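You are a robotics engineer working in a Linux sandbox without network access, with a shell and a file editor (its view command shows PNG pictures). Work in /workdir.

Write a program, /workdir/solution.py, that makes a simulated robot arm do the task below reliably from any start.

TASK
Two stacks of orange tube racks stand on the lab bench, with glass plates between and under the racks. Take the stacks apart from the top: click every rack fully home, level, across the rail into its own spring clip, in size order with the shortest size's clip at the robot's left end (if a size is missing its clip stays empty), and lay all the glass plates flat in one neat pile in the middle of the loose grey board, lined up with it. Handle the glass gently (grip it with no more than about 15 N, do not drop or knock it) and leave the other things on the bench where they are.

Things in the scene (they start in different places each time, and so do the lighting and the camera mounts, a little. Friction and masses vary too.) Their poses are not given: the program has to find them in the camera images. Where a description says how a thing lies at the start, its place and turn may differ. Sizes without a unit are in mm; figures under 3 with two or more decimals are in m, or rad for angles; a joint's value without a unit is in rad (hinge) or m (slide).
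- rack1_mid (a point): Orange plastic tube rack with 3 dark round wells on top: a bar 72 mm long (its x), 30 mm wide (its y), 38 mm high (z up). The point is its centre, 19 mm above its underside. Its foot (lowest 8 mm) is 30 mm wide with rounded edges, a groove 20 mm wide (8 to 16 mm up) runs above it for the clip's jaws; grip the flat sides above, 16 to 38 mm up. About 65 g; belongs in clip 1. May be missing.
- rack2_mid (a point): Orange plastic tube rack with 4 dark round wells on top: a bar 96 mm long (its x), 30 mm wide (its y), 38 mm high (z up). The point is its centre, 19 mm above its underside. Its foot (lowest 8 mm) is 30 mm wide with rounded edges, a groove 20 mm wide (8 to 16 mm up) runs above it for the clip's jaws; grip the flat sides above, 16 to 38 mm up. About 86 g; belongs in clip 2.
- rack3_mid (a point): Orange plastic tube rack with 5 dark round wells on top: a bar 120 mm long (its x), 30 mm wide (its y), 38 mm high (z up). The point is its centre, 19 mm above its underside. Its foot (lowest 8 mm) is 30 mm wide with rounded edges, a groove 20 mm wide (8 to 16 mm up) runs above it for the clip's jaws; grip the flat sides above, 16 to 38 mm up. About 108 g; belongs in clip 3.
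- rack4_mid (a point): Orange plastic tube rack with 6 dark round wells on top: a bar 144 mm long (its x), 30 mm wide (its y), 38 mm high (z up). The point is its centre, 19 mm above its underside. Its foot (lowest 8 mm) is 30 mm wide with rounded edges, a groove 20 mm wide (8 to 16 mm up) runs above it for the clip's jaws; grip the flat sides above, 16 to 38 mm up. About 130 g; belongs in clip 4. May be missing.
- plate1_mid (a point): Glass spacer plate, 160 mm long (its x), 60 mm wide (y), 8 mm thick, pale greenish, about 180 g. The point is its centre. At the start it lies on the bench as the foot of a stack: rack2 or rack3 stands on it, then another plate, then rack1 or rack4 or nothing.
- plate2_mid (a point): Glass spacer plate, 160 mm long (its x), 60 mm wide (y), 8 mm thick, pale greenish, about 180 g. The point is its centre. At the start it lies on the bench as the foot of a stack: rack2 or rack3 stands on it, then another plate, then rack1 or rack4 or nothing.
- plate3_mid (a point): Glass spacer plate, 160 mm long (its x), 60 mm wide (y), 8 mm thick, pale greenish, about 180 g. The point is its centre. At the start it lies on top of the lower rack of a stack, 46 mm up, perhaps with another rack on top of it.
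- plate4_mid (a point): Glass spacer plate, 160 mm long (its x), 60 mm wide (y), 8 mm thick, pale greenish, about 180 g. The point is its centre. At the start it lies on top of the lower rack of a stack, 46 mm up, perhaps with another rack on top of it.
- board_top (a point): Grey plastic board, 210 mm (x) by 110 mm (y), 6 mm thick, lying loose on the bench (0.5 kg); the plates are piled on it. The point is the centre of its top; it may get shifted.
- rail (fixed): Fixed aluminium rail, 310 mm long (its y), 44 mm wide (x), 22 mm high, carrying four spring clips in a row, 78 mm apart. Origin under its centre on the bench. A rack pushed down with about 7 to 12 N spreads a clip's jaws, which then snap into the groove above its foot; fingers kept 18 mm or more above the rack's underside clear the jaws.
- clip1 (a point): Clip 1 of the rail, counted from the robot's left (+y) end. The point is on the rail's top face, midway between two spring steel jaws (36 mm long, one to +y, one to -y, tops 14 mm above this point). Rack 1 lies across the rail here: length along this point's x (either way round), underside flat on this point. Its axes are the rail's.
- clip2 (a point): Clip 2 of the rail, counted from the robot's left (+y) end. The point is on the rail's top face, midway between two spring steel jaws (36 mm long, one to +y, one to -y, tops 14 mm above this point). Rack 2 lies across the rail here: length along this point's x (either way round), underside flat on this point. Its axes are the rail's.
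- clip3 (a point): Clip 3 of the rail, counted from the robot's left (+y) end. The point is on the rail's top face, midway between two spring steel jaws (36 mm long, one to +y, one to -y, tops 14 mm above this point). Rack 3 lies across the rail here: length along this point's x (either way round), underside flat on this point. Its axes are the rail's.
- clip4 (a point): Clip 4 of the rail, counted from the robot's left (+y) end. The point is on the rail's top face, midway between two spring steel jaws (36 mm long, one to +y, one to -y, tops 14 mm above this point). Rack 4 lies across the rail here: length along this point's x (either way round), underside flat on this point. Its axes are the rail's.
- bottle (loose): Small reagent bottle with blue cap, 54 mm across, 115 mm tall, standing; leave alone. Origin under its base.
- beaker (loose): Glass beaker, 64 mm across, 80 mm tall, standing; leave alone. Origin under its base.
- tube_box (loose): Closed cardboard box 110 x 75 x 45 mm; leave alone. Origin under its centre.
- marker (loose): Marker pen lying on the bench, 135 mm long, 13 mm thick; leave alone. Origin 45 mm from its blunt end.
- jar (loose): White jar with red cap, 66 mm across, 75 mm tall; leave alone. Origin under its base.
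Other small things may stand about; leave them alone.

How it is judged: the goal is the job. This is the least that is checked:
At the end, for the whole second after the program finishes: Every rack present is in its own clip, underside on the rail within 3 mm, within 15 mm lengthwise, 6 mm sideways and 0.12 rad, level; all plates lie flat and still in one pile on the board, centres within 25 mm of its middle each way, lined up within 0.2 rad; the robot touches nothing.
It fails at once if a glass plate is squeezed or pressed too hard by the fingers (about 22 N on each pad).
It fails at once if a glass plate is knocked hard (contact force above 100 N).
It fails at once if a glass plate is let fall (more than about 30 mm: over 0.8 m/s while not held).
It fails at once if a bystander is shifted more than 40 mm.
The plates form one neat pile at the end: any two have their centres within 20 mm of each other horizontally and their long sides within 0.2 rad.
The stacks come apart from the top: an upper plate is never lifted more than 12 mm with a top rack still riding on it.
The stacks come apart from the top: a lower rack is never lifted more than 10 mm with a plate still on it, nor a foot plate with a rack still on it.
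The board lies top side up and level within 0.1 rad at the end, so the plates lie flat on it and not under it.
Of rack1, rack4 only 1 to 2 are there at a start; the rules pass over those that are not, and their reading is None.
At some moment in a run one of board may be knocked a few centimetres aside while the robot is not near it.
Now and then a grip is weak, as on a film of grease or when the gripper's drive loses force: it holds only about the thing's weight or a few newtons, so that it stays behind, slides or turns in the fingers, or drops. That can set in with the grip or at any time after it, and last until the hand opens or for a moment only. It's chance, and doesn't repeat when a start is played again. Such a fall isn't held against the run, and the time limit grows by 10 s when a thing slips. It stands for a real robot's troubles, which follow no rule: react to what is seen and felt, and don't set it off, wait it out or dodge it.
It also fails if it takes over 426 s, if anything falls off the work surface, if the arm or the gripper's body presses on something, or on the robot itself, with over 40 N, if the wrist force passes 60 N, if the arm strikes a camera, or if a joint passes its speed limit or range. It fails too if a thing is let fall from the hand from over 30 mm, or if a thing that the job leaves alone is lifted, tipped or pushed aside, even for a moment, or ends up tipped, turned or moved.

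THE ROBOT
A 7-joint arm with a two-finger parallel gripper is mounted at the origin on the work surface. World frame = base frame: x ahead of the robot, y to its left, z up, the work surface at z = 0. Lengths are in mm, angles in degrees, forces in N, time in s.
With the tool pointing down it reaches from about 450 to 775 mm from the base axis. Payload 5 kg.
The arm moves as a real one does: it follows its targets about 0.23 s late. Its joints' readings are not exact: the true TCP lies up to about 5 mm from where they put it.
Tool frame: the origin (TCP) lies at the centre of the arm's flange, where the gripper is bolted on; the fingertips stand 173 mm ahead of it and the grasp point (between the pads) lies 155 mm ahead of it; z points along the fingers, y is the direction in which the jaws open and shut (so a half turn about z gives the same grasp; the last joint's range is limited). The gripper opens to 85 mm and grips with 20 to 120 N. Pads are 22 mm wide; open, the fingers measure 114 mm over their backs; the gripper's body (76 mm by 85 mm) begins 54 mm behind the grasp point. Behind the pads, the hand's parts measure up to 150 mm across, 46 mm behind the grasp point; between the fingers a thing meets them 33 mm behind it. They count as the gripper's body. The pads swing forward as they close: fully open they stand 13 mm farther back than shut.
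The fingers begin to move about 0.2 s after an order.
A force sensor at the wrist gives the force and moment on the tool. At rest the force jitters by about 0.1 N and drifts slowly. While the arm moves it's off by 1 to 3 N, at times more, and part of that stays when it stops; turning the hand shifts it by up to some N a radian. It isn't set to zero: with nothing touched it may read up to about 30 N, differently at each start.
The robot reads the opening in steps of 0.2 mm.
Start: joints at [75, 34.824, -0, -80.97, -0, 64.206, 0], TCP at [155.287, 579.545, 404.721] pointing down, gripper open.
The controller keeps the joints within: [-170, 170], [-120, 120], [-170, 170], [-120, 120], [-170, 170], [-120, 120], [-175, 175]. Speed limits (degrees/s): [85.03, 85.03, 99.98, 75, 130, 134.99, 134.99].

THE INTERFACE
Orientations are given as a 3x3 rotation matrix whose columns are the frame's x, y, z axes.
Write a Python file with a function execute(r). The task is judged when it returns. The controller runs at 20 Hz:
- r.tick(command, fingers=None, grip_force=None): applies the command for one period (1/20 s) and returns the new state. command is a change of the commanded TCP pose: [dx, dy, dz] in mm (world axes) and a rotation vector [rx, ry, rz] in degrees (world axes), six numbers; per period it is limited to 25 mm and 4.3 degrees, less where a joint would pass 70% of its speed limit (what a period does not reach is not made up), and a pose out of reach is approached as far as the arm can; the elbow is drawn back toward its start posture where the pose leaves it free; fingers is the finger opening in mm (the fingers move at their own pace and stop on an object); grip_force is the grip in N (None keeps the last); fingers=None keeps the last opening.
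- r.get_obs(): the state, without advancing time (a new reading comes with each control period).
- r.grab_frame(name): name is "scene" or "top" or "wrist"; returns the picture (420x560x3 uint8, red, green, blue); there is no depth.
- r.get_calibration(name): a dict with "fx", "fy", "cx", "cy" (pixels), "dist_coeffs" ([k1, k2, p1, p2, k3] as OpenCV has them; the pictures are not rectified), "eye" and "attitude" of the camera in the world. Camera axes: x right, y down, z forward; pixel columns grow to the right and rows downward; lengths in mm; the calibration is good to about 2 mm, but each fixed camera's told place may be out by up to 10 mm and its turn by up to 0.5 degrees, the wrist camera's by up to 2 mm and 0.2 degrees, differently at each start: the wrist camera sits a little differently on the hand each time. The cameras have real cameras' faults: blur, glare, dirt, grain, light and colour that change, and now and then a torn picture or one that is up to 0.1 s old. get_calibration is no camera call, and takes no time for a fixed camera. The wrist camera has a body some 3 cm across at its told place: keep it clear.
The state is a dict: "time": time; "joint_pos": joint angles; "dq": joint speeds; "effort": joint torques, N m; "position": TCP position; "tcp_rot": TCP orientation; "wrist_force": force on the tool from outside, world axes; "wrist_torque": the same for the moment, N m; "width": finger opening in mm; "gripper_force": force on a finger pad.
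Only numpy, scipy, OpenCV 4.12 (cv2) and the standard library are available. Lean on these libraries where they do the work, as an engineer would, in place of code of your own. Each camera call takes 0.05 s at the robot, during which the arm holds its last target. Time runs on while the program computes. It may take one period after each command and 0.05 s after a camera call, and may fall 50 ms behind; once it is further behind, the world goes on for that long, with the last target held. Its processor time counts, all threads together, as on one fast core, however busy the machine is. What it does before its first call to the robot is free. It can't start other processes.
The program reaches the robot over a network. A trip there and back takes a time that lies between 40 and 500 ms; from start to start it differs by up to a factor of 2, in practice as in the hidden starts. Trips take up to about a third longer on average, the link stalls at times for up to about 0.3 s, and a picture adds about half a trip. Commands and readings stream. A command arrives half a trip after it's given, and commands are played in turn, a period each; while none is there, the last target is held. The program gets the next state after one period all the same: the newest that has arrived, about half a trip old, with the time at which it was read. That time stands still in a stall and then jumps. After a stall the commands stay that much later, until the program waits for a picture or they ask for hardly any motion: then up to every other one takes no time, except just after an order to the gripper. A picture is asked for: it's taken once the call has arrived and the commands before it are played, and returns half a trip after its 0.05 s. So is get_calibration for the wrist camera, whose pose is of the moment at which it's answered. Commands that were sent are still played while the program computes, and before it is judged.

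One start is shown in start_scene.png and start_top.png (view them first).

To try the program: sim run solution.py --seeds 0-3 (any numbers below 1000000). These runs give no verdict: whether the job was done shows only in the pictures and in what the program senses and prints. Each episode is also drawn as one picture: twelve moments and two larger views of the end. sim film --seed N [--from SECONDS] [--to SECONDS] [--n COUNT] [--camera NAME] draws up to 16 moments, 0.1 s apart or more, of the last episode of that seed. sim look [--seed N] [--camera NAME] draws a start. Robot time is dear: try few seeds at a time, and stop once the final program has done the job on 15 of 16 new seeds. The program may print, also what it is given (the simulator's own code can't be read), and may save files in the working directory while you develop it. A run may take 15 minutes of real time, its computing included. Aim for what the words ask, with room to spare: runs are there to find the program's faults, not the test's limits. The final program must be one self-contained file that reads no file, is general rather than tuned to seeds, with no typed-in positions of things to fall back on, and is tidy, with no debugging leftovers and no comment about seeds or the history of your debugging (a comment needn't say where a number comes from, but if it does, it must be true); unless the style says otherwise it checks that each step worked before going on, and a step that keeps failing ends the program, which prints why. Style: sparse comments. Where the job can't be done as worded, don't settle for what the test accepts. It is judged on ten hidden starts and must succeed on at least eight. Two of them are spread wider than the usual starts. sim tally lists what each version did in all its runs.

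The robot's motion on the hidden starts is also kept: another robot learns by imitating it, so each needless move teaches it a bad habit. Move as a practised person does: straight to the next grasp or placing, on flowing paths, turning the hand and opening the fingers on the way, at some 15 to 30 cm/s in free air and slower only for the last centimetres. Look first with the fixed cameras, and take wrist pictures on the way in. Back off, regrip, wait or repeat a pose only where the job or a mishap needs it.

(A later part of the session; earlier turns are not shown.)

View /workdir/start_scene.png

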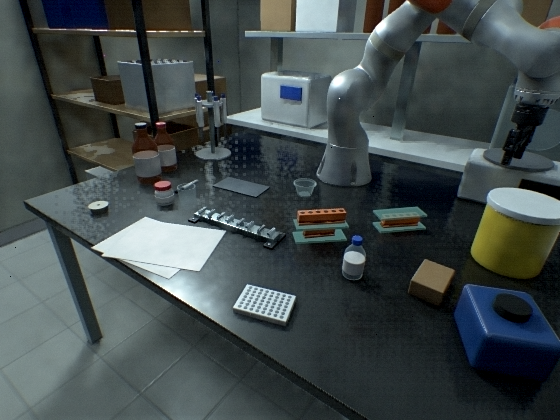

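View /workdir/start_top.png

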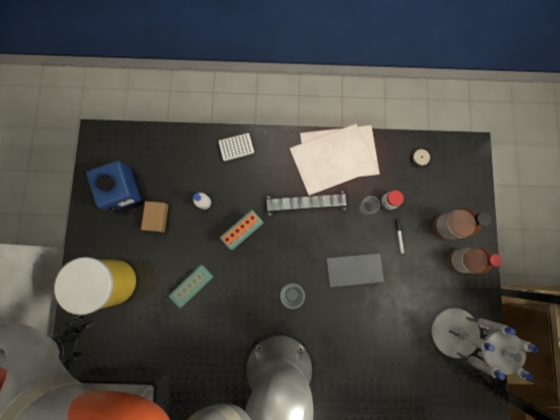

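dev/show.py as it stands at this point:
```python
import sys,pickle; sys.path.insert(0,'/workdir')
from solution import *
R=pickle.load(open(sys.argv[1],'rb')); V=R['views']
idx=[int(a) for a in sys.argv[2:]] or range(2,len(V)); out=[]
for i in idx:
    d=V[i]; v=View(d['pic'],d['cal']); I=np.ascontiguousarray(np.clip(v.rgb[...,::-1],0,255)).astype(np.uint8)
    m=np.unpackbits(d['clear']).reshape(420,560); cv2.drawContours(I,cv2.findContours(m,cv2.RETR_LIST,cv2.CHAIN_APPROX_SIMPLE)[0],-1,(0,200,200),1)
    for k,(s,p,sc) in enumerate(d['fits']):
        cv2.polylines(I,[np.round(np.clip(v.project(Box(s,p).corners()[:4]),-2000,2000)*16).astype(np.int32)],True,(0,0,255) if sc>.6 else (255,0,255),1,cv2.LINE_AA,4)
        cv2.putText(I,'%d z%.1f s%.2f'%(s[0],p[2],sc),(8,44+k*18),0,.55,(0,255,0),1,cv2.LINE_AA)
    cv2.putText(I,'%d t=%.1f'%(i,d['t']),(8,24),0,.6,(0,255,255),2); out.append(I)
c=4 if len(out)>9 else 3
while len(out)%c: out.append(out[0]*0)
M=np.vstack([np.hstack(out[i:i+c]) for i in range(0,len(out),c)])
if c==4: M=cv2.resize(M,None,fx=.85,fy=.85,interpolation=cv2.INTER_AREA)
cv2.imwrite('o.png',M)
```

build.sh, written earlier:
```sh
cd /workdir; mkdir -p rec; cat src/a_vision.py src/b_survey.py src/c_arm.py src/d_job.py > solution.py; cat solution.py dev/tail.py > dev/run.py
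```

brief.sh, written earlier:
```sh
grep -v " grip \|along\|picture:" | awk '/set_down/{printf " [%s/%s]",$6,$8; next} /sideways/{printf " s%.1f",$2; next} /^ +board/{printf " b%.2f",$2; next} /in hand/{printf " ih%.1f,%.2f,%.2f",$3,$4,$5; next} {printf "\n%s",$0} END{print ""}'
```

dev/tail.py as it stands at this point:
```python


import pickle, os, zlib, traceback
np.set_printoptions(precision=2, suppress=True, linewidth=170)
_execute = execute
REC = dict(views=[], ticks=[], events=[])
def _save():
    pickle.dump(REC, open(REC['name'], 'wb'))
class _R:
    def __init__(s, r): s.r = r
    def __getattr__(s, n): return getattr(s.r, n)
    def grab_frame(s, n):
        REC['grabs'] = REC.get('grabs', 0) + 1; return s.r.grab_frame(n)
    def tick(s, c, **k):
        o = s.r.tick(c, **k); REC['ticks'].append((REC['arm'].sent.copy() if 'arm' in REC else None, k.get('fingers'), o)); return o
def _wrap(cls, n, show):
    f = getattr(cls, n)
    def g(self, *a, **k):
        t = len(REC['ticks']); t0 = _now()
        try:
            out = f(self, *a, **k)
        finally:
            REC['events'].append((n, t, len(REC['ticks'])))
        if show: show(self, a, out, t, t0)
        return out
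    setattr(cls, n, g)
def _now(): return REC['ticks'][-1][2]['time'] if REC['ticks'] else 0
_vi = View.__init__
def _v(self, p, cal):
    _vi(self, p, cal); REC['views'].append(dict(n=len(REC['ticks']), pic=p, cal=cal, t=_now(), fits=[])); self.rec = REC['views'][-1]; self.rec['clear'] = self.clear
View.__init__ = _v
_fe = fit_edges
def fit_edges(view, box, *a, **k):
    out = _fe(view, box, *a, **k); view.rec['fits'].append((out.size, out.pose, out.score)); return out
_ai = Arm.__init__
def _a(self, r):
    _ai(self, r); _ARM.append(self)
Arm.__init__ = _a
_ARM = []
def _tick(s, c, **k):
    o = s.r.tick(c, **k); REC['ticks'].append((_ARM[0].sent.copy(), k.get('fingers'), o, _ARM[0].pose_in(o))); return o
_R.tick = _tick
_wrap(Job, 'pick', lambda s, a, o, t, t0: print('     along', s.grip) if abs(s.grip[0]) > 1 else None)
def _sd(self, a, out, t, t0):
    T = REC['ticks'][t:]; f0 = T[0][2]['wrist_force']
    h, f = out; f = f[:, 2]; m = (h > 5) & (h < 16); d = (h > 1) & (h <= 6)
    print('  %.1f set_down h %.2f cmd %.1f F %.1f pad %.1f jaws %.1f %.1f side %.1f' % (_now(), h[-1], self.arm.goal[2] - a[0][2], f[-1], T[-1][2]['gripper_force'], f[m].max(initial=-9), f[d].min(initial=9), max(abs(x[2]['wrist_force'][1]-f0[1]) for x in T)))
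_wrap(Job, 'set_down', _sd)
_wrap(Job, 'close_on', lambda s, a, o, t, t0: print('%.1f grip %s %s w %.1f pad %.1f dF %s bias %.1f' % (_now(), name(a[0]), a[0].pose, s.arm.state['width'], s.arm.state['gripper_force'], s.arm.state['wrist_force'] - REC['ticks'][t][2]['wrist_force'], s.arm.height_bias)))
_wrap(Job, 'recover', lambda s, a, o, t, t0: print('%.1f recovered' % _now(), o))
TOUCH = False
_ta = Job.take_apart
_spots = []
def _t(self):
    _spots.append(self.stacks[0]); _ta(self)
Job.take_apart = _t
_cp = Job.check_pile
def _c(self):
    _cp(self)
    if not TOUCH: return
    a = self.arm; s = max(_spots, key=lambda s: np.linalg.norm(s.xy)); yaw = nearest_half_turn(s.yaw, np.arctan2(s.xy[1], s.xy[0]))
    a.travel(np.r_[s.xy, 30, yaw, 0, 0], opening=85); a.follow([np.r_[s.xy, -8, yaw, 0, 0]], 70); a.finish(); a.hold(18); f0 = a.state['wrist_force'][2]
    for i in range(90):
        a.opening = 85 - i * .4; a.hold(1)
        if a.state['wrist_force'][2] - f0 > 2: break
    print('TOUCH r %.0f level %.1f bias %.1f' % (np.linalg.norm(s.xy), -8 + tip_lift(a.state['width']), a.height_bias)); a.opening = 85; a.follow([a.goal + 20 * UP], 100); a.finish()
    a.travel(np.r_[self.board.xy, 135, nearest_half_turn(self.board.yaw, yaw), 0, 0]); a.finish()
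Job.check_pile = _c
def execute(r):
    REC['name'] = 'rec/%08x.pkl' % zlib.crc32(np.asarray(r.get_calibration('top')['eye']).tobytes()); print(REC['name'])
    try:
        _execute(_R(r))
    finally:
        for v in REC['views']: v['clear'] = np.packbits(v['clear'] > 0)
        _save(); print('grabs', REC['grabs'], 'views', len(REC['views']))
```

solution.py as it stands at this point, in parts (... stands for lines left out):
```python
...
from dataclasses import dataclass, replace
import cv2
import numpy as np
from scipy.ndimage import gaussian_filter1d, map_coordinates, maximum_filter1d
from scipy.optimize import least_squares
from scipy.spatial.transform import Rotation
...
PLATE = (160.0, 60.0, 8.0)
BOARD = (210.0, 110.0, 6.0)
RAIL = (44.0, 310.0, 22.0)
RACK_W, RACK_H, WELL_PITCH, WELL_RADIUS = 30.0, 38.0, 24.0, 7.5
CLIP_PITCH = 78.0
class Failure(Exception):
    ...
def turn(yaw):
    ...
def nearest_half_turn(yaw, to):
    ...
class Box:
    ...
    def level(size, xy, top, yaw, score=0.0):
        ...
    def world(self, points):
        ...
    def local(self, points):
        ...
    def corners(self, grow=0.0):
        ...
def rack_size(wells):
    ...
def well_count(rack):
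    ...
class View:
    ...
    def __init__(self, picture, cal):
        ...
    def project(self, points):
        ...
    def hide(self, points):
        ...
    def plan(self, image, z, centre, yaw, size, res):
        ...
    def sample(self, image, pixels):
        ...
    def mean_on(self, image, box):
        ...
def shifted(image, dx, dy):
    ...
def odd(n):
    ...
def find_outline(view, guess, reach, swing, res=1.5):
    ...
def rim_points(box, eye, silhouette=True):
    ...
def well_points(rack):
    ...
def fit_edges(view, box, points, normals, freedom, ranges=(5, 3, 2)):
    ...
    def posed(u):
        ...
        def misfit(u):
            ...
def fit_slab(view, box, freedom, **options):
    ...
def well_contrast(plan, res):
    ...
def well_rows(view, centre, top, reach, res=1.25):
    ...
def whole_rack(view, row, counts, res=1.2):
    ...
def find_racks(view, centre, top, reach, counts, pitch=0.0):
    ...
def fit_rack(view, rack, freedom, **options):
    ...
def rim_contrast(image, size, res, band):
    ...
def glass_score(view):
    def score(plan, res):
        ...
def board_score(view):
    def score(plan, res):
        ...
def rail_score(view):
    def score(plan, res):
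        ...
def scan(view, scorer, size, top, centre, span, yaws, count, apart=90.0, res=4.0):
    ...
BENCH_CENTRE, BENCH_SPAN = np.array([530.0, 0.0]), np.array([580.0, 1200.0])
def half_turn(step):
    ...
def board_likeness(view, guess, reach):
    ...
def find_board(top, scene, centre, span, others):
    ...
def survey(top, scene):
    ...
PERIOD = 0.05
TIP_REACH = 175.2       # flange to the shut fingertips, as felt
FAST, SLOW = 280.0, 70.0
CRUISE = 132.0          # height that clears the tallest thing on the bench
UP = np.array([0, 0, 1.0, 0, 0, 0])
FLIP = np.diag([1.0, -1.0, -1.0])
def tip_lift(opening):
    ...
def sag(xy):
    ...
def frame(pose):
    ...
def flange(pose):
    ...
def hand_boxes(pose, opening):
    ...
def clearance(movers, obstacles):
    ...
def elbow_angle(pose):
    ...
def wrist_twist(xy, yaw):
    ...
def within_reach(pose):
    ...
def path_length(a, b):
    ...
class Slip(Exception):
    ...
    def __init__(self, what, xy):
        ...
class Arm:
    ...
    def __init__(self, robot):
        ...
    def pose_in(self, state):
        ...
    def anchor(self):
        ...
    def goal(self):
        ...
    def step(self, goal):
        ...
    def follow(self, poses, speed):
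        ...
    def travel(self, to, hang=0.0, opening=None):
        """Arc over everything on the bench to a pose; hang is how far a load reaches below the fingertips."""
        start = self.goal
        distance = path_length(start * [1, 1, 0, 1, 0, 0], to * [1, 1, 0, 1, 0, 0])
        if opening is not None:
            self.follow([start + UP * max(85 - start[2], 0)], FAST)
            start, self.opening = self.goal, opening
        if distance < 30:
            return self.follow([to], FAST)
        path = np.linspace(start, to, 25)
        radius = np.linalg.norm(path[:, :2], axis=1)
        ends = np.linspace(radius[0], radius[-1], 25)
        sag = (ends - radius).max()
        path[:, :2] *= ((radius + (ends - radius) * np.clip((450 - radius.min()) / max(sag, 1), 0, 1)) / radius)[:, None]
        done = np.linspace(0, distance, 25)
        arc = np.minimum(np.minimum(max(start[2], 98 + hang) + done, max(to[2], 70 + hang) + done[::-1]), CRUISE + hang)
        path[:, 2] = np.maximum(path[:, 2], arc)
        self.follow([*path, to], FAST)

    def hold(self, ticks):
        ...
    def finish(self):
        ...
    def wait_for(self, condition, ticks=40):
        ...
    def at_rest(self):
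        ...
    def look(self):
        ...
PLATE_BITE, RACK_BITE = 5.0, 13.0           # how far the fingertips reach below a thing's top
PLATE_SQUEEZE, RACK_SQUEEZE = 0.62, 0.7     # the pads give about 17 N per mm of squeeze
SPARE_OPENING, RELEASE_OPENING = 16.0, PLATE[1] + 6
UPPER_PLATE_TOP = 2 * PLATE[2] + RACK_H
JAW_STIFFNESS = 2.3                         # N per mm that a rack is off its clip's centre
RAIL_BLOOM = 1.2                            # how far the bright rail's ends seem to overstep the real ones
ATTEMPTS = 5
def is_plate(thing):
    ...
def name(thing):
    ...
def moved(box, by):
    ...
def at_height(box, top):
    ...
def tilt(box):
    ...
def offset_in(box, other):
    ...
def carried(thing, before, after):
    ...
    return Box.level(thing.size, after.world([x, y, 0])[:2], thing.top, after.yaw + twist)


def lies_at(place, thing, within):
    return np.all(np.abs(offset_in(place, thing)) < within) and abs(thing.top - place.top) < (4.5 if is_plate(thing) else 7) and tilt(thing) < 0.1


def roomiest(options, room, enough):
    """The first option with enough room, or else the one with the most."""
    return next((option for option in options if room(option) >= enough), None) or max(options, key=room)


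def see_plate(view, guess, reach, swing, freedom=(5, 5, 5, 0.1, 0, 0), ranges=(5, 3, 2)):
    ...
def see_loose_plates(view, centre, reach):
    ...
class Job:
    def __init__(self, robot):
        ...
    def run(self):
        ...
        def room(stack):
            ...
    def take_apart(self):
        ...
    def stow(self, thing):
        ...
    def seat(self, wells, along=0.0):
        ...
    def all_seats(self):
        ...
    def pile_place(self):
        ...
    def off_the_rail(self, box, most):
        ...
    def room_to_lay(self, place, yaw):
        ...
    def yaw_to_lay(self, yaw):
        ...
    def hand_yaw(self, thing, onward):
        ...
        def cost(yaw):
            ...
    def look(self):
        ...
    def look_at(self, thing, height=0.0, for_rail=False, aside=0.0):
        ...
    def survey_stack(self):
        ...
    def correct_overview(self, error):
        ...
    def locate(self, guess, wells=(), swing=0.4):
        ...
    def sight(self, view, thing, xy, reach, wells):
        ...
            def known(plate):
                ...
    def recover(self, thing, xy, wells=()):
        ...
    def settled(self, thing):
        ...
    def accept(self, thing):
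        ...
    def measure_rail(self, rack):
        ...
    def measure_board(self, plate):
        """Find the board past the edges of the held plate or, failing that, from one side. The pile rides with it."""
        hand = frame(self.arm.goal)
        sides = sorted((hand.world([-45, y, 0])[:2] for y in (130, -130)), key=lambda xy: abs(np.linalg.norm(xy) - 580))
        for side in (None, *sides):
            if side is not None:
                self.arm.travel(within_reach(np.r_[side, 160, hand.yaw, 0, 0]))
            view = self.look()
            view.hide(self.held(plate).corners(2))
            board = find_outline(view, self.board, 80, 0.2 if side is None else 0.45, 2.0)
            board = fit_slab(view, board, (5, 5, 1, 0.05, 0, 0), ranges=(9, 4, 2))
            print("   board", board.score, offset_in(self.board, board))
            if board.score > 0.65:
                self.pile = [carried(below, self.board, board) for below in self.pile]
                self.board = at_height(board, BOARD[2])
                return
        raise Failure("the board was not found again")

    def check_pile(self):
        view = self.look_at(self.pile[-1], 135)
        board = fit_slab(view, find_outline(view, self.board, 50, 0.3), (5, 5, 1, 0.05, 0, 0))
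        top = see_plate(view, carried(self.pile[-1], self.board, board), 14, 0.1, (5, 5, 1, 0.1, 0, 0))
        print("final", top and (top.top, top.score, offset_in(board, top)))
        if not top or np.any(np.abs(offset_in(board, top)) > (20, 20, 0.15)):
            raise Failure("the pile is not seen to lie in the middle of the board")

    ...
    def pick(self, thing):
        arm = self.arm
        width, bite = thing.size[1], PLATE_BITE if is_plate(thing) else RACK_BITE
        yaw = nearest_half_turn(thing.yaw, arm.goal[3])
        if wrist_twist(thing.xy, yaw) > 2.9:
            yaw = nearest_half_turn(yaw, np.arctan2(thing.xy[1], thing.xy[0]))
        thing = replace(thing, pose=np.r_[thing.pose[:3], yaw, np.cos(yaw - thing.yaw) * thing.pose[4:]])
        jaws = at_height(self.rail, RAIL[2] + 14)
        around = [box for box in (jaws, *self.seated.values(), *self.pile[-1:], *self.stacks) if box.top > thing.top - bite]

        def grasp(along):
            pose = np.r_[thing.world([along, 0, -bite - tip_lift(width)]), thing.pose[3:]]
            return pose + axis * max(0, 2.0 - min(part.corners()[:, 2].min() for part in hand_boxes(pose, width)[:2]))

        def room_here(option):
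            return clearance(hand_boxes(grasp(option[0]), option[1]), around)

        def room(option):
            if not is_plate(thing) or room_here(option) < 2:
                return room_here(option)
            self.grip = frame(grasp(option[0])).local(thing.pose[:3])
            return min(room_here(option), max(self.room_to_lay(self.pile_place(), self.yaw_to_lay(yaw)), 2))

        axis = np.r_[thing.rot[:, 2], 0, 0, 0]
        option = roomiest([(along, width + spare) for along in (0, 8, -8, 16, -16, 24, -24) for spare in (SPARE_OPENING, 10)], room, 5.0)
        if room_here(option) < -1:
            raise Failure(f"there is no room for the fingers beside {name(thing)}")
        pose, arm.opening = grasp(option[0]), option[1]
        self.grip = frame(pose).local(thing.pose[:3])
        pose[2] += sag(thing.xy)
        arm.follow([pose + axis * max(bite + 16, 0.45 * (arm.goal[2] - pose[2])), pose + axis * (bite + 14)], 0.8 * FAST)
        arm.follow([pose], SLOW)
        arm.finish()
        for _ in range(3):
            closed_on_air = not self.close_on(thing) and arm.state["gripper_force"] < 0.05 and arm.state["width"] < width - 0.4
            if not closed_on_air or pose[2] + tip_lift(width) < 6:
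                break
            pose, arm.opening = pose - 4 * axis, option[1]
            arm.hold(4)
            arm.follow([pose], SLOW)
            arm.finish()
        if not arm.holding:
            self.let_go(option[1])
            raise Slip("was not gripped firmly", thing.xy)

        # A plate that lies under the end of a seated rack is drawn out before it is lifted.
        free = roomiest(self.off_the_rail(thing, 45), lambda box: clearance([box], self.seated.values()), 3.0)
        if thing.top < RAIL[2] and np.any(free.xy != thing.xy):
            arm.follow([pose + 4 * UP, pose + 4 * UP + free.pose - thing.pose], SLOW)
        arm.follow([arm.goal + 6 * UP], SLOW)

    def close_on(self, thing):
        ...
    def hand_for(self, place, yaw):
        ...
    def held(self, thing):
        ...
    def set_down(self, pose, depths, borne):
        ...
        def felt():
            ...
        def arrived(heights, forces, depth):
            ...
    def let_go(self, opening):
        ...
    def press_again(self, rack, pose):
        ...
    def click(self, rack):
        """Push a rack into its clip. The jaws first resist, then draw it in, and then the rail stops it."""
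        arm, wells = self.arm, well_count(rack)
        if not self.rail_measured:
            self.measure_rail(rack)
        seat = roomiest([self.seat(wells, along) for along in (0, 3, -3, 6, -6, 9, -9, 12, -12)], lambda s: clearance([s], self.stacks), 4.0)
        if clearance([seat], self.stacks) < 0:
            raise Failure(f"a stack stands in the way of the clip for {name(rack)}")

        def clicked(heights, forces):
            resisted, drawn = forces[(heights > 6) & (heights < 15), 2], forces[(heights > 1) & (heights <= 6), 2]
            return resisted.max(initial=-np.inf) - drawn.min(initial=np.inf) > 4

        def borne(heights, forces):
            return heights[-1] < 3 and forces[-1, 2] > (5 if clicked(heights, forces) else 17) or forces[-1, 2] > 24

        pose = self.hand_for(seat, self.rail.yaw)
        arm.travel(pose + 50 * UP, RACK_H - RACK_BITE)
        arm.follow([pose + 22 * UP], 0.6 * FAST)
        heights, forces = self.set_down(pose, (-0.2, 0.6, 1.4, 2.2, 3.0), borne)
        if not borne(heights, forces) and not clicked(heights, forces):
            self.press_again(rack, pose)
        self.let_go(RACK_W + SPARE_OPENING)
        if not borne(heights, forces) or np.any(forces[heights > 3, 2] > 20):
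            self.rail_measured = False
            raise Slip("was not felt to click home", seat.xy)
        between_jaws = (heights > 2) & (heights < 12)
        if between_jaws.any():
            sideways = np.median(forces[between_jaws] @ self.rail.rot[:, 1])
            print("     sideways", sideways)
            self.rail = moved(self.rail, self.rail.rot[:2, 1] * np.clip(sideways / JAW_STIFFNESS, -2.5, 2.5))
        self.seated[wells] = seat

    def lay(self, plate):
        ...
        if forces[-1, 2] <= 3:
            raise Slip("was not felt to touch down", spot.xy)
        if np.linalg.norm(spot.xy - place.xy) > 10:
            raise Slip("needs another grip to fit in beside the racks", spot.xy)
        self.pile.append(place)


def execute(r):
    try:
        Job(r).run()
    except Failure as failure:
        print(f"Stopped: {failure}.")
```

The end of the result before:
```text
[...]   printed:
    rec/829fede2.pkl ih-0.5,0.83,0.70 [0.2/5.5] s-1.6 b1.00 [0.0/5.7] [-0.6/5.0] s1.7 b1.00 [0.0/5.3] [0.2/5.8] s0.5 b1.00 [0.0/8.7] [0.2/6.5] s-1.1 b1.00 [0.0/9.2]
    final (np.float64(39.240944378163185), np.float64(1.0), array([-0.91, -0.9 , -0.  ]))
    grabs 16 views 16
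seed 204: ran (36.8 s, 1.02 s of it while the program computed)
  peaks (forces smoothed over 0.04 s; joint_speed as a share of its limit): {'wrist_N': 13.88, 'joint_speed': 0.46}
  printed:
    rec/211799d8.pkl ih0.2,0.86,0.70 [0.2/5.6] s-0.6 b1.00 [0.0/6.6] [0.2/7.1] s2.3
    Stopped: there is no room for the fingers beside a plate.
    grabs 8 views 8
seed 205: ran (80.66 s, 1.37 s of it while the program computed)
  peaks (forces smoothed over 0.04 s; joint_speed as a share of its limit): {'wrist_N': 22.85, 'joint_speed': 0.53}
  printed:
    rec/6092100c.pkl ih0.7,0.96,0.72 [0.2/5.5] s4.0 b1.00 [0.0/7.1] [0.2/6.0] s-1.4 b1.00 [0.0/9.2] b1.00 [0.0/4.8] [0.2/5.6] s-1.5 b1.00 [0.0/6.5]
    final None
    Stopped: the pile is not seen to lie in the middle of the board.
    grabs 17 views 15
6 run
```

```bash
cd /workdir; python dev/show.py rec/211799d8.pkl 2 6 7; cp o.png o1.png; python dev/show.py rec/6092100c.pkl 3 13 14; cp o.png o2.png;  python dev/show.py rec/0c7b2b88.pkl 3; cp o.png o3.png; python dev/show.py rec/64f8cbad.pkl 3 6; python -c "
import cv2,numpy as np
a=cv2.imread('o.png'); a[:,1120:]=cv2.imread('o3.png')[:,:560]
cv2.imwrite('o.png',np.vstack([cv2.imread('o1.png'),cv2.imread('o2.png'),a]))"; grep -A12 "seed 204" /tmp/log;  grep -A8 "seed 200" /tmp/log
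```

View /workdir/o.png

```text
seed 204: ran (36.8 s, 1.02 s of it while the program computed)
  peaks (forces smoothed over 0.04 s; joint_speed as a share of its limit): {'wrist_N': 13.88, 'joint_speed': 0.46}
  printed:
    rec/211799d8.pkl
    7.5 grip rack 4 [563.65  19.53  92.     1.35   0.     0.  ] w 29.8 pad 8.2 dF [-1.28 -0.53  8.54] bias 0.3
       in hand 0.20804799376921762 0.8604651162790697 0.6956521739130435
      12.7 set_down h 0.48 cmd 0.2 F 5.6 pad 15.6 jaws 6.4 -2.8 side 1.2
         sideways -0.5692186215850323
    17.8 grip a plate [564.7   26.68  54.     1.41   0.     0.  ] w 59.7 pad 8.4 dF [-1.2  -1.04  9.41] bias 0.4
       board 1.0 [-2.9   1.44  0.  ]
      22.9 set_down h 0.36 cmd 0.0 F 6.6 pad 11.5 jaws -0.3 -0.6 side 1.2
    28.5 grip rack 2 [565.1   30.25  46.     1.37  -0.    -0.  ] w 29.6 pad 14.7 dF [-1.6  -0.14  8.57] bias 0.4
      32.0 set_down h 0.66 cmd 0.2 F 7.1 pad 15.6 jaws 7.5 -2.3 side 3.0
--
seed 204 drawn, picture: /workdir/pics/film_36_204.png
seed 205 drawn, picture: /workdir/pics/film_36_205.png
6 run
seed 200: ran (81.88 s, 1.59 s of it while the program computed)
  peaks (forces smoothed over 0.04 s; joint_speed as a share of its limit): {'wrist_N': 15.6, 'joint_speed': 0.45}
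  printed:
    rec/0c7b2b88.pkl
    7.3 grip rack 1 [562.96 161.03  92.     1.07   0.     0.  ] w 29.6 pad 14.7 dF [-1.88 -1.29  6.98] bias 0.3
       in hand 0.18328385077398968 0.7777777777777778 0.7586206896551724
      12.1 set_down h 0.37 cmd 0.2 F 5.3 pad 15.6 jaws 6.9 -2.9 side 5.1
         sideways 4.485285743866289
    16.8 grip a plate [559.26 158.15  54.     0.95   0.     0.  ] w 59.7 pad 10.4 dF [-1.94 -1.18  8.22] bias 0.3
--
seed 200 drawn, picture: /workdir/pics/film_36_200.png
seed 201 drawn, picture: /workdir/pics/film_36_201.png
seed 202 drawn, picture: /workdir/pics/film_36_202.png
seed 203 drawn, picture: /workdir/pics/film_36_203.png
seed 204 drawn, picture: /workdir/pics/film_36_204.png
seed 205 drawn, picture: /workdir/pics/film_36_205.png
6 run
```

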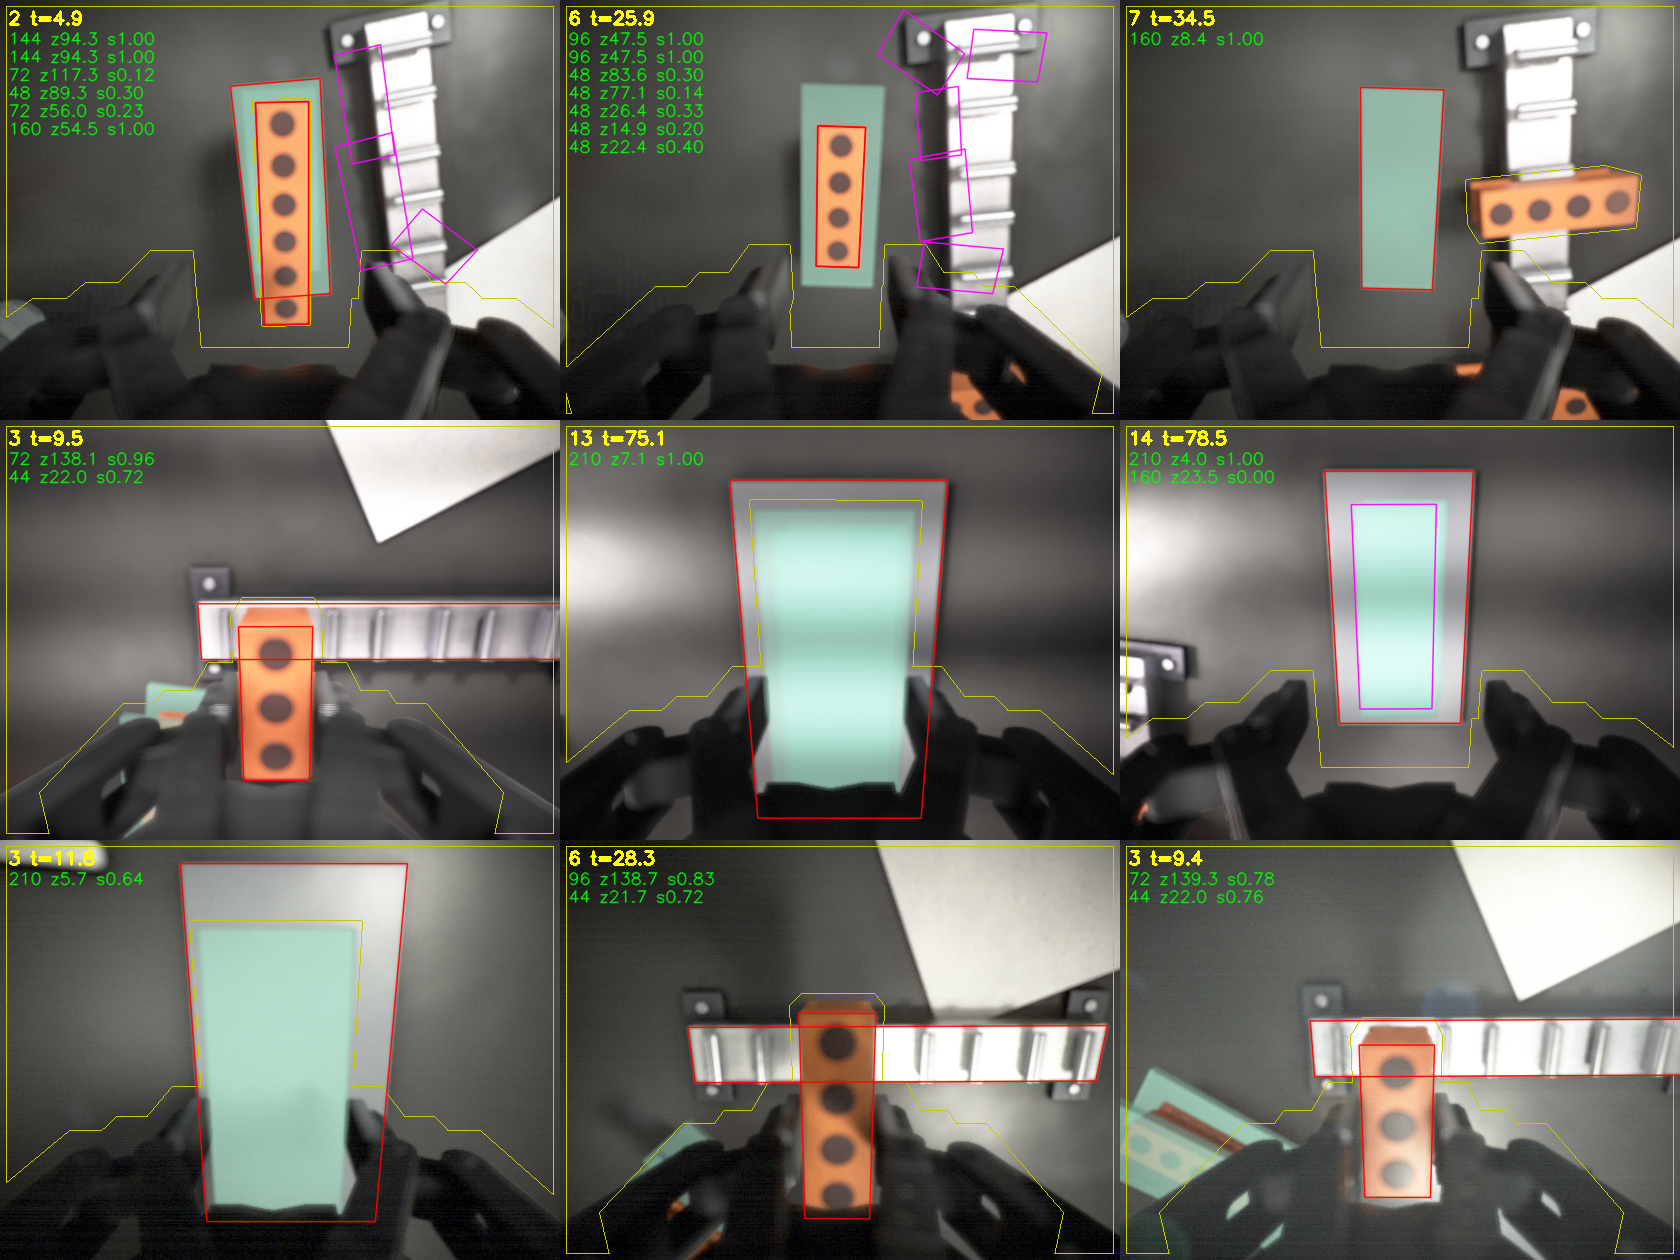

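```bash
cd /workdir; python - <<'E'
exec(open('dev/ed.py').read())
import re
s=open(D).read(); s=re.sub(r'\n *print\("(   in hand|     sideways|   board|final)".*','',s); open(D,'w').write(s)
sub(D,"for along in (0, 8, -8, 16, -16, 24, -24) for spare in (SPARE_OPENING, 10)]","for along in shifts(6, min(42, thing.size[0] / 3)) for spare in (SPARE_OPENING, 10)]")
sub(D,"for along in (0, 3, -3, 6, -6, 9, -9, 12, -12)]","for along in shifts(3, 12)]")
sub(D,"def roomiest(",'''def shifts(step, most):
    return sorted(step * np.arange(-(most // step), most // step + 1), key=abs)


def roomiest(''')
sub(D,"if board.score > 0.65:","if board.score > 0.5:")
between(D,"        top = see_plate(view, carried(",'''            raise Failure("the pile''','''        top = find_outline(view, carried(self.pile[-1], self.board, board), 22, 0.2)
        if top.score < 0.45 or np.any(np.abs(offset_in(board, top)) > (18, 18, 0.15)):
''')
sub(C,"+ done[::-1]), CRUISE + hang)","+ done[::-1]), max(CRUISE + hang, start[2]))")
sub(T,"    h, f = out; f = f[:, 2];","    h, f = out; j = (h > 2) & (h < 12)\n    if self.arm.state['width'] < 40 and j.any(): print('    sideways', np.median(f[j, 1]))\n    f = f[:, 2];")
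sub(T,"def execute(r):","""_mb = Job.measure_board
def _m(self, p):
    b = self.board; n = len(REC['views']); _mb(self, p); print('   board', REC['views'][-1]['fits'][-1][2])
    if np.linalg.norm(b.xy - self.board.xy) > 14 or len(REC['views']) > n + 1: print('moved', offset_in(b, self.board), 'looks', len(REC['views']) - n)
Job.measure_board = _m
_fo = find_outline
def find_outline(view, *a, **k):
    o = _fo(view, *a, **k); REC['outline'] = o; return o
_cp2 = Job.check_pile
def _c2(self):
    try: _cp2(self)
    finally: print('final %.2f' % REC['outline'].score, offset_in(self.board, REC['outline']))
Job.check_pile = _c2
def execute(r):""")
E
sed -i 's/ grip \\|along\\|picture:/ grip \\|picture:\\|printed:/' dev/brief.sh; sh dev/build.sh; sim run dev/run.py --seeds 204,206-212 | tee /tmp/log | sh dev/brief.sh
```

```text

seed 204: ran (93.54 s, 1.77 s of it while the program computed)
  peaks (forces smoothed over 0.04 s; joint_speed as a share of its limit): {'wrist_N': 16.83, 'joint_speed': 0.46}
    rec/211799d8.pkl s-0.7 [0.2/5.7] b0.95 [0.0/3.6] s2.0 [0.2/7.4]
         along [36.    0.   10.22] b1.00
    moved [-0.46  1.02 -0.  ] looks 2 [0.0/6.3] s1.5 [0.2/5.9] b1.00
    moved [15.57 10.52  0.  ] looks 1 [0.0/5.7] s-2.5 [0.2/5.2] b1.00 [0.0/8.0]
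    final 0.82 [-1.84  0.33 -0.  ]
    grabs 17 views 17
seed 206: ran (85.88 s, 1.62 s of it while the program computed)
  peaks (forces smoothed over 0.04 s; joint_speed as a share of its limit): {'wrist_N': 24.21, 'joint_speed': 0.48}
    rec/20ddf2f8.pkl s-0.2 [0.2/5.2] b1.00 [0.0/4.5] s0.5 [0.2/7.6] b1.00 [0.0/8.7] b1.00 [0.0/3.6] s1.1 [-0.6/5.9] b0.98 [-0.7/5.4]
    final 0.86 [ 1.   -0.07 -0.  ]
    grabs 16 views 15
seed 207: ran (82.17 s, 1.47 s of it while the program computed)
  peaks (forces smoothed over 0.04 s; joint_speed as a share of its limit): {'wrist_N': 19.39, 'joint_speed': 0.6}
    rec/1421da95.pkl b1.00
    moved [-66.96   7.56   0.01] looks 1 [0.0/3.6] s3.5 [0.2/6.4] b1.00 [0.0/6.3] s-2.2 [0.2/5.5] b1.00 [0.0/4.7] s1.1 [0.2/6.5] b1.00 [0.0/7.9]
    final 0.74 [-1.78  0.04 -0.  ]
    grabs 15 views 15
seed 208: ran (91.62 s, 1.6 s of it while the program computed)
  peaks (forces smoothed over 0.04 s; joint_speed as a share of its limit): {'wrist_N': 21.17, 'joint_speed': 0.59}
    rec/527d7a6a.pkl s-0.3 [0.2/5.7] b0.98 [0.0/10.3] s2.1 [0.2/6.0] b1.00
    moved [12.24 22.23 -0.  ] looks 1 [0.0/9.9] s1.1 [-0.6/7.3] b0.84 [-0.7/5.8] s-2.3 [-0.6/5.9] b0.98 [0.0/5.1]
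    final 0.80 [1.43 0.78 0.  ]
    grabs 18 views 16
seed 209: ran (99.91 s, 1.52 s of it while the program computed)
  peaks (forces smoothed over 0.04 s; joint_speed as a share of its limit): {'wrist_N': 29.79, 'joint_speed': 0.45}
    rec/d4c0dbef.pkl s1.7 [0.2/5.2] b1.00 [-0.7/3.4] s0.6 [0.2/5.2] b1.00 [-0.7/6.0] s0.7 [-0.6/6.5] b1.00 [-0.7/4.0] s-1.6 [0.2/5.0] b1.00 [0.0/3.3]
    final 0.75 [ 1.52 -0.89 -0.  ]
    grabs 16 views 16
seed 210: ran (96.17 s, 1.63 s of it while the program computed)
  peaks (forces smoothed over 0.04 s; joint_speed as a share of its limit): {'wrist_N': 19.35, 'joint_speed': 0.56}
    rec/a14fa8e8.pkl s-1.7 [0.2/5.3] b1.00
    moved [-26.55  27.28   0.01] looks 1 [0.0/3.4] s3.0 [0.2/7.1] b1.00 [0.0/5.9] s0.2 [0.2/6.4] b1.00 [0.0/4.7] s-2.1 [0.2/6.2] b1.00 [0.0/4.8]
    final 0.80 [ 0.66 -1.47 -0.  ]
    grabs 17 views 16
seed 211: ran (77.59 s, 1.49 s of it while the program computed)
  peaks (forces smoothed over 0.04 s; joint_speed as a share of its limit): {'wrist_N': 28.85, 'joint_speed': 0.48}
    rec/87c1812f.pkl b0.97 [-0.7/7.8] s4.1 [0.2/9.0] b0.98
    moved [ 6.53 16.48 -0.01] looks 1 [-0.7/7.2] s-0.9 [0.2/5.1] b1.00 [0.0/12.7] s-0.1 [0.2/8.0] b1.00 [0.0/8.0]
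    final 0.87 [-0.08 -0.13 -0.  ]
    grabs 17 views 15
seed 212: ran (92.23 s, 1.63 s of it while the program computed)
  peaks (forces smoothed over 0.04 s; joint_speed as a share of its limit): {'wrist_N': 20.04, 'joint_speed': 0.55}
    rec/97b20aa0.pkl s-0.4 [0.2/5.1] b1.00 [0.0/5.1] s-1.4 [0.2/6.6] b1.00 [0.0/5.1] s-1.2 [-0.6/5.2] b1.00 [-0.7/5.8] s0.9 [0.2/5.1] b1.00 [0.0/4.0]
    final 0.80 [ 2.25 -0.71 -0.  ]
    grabs 17 views 16
8 run
```

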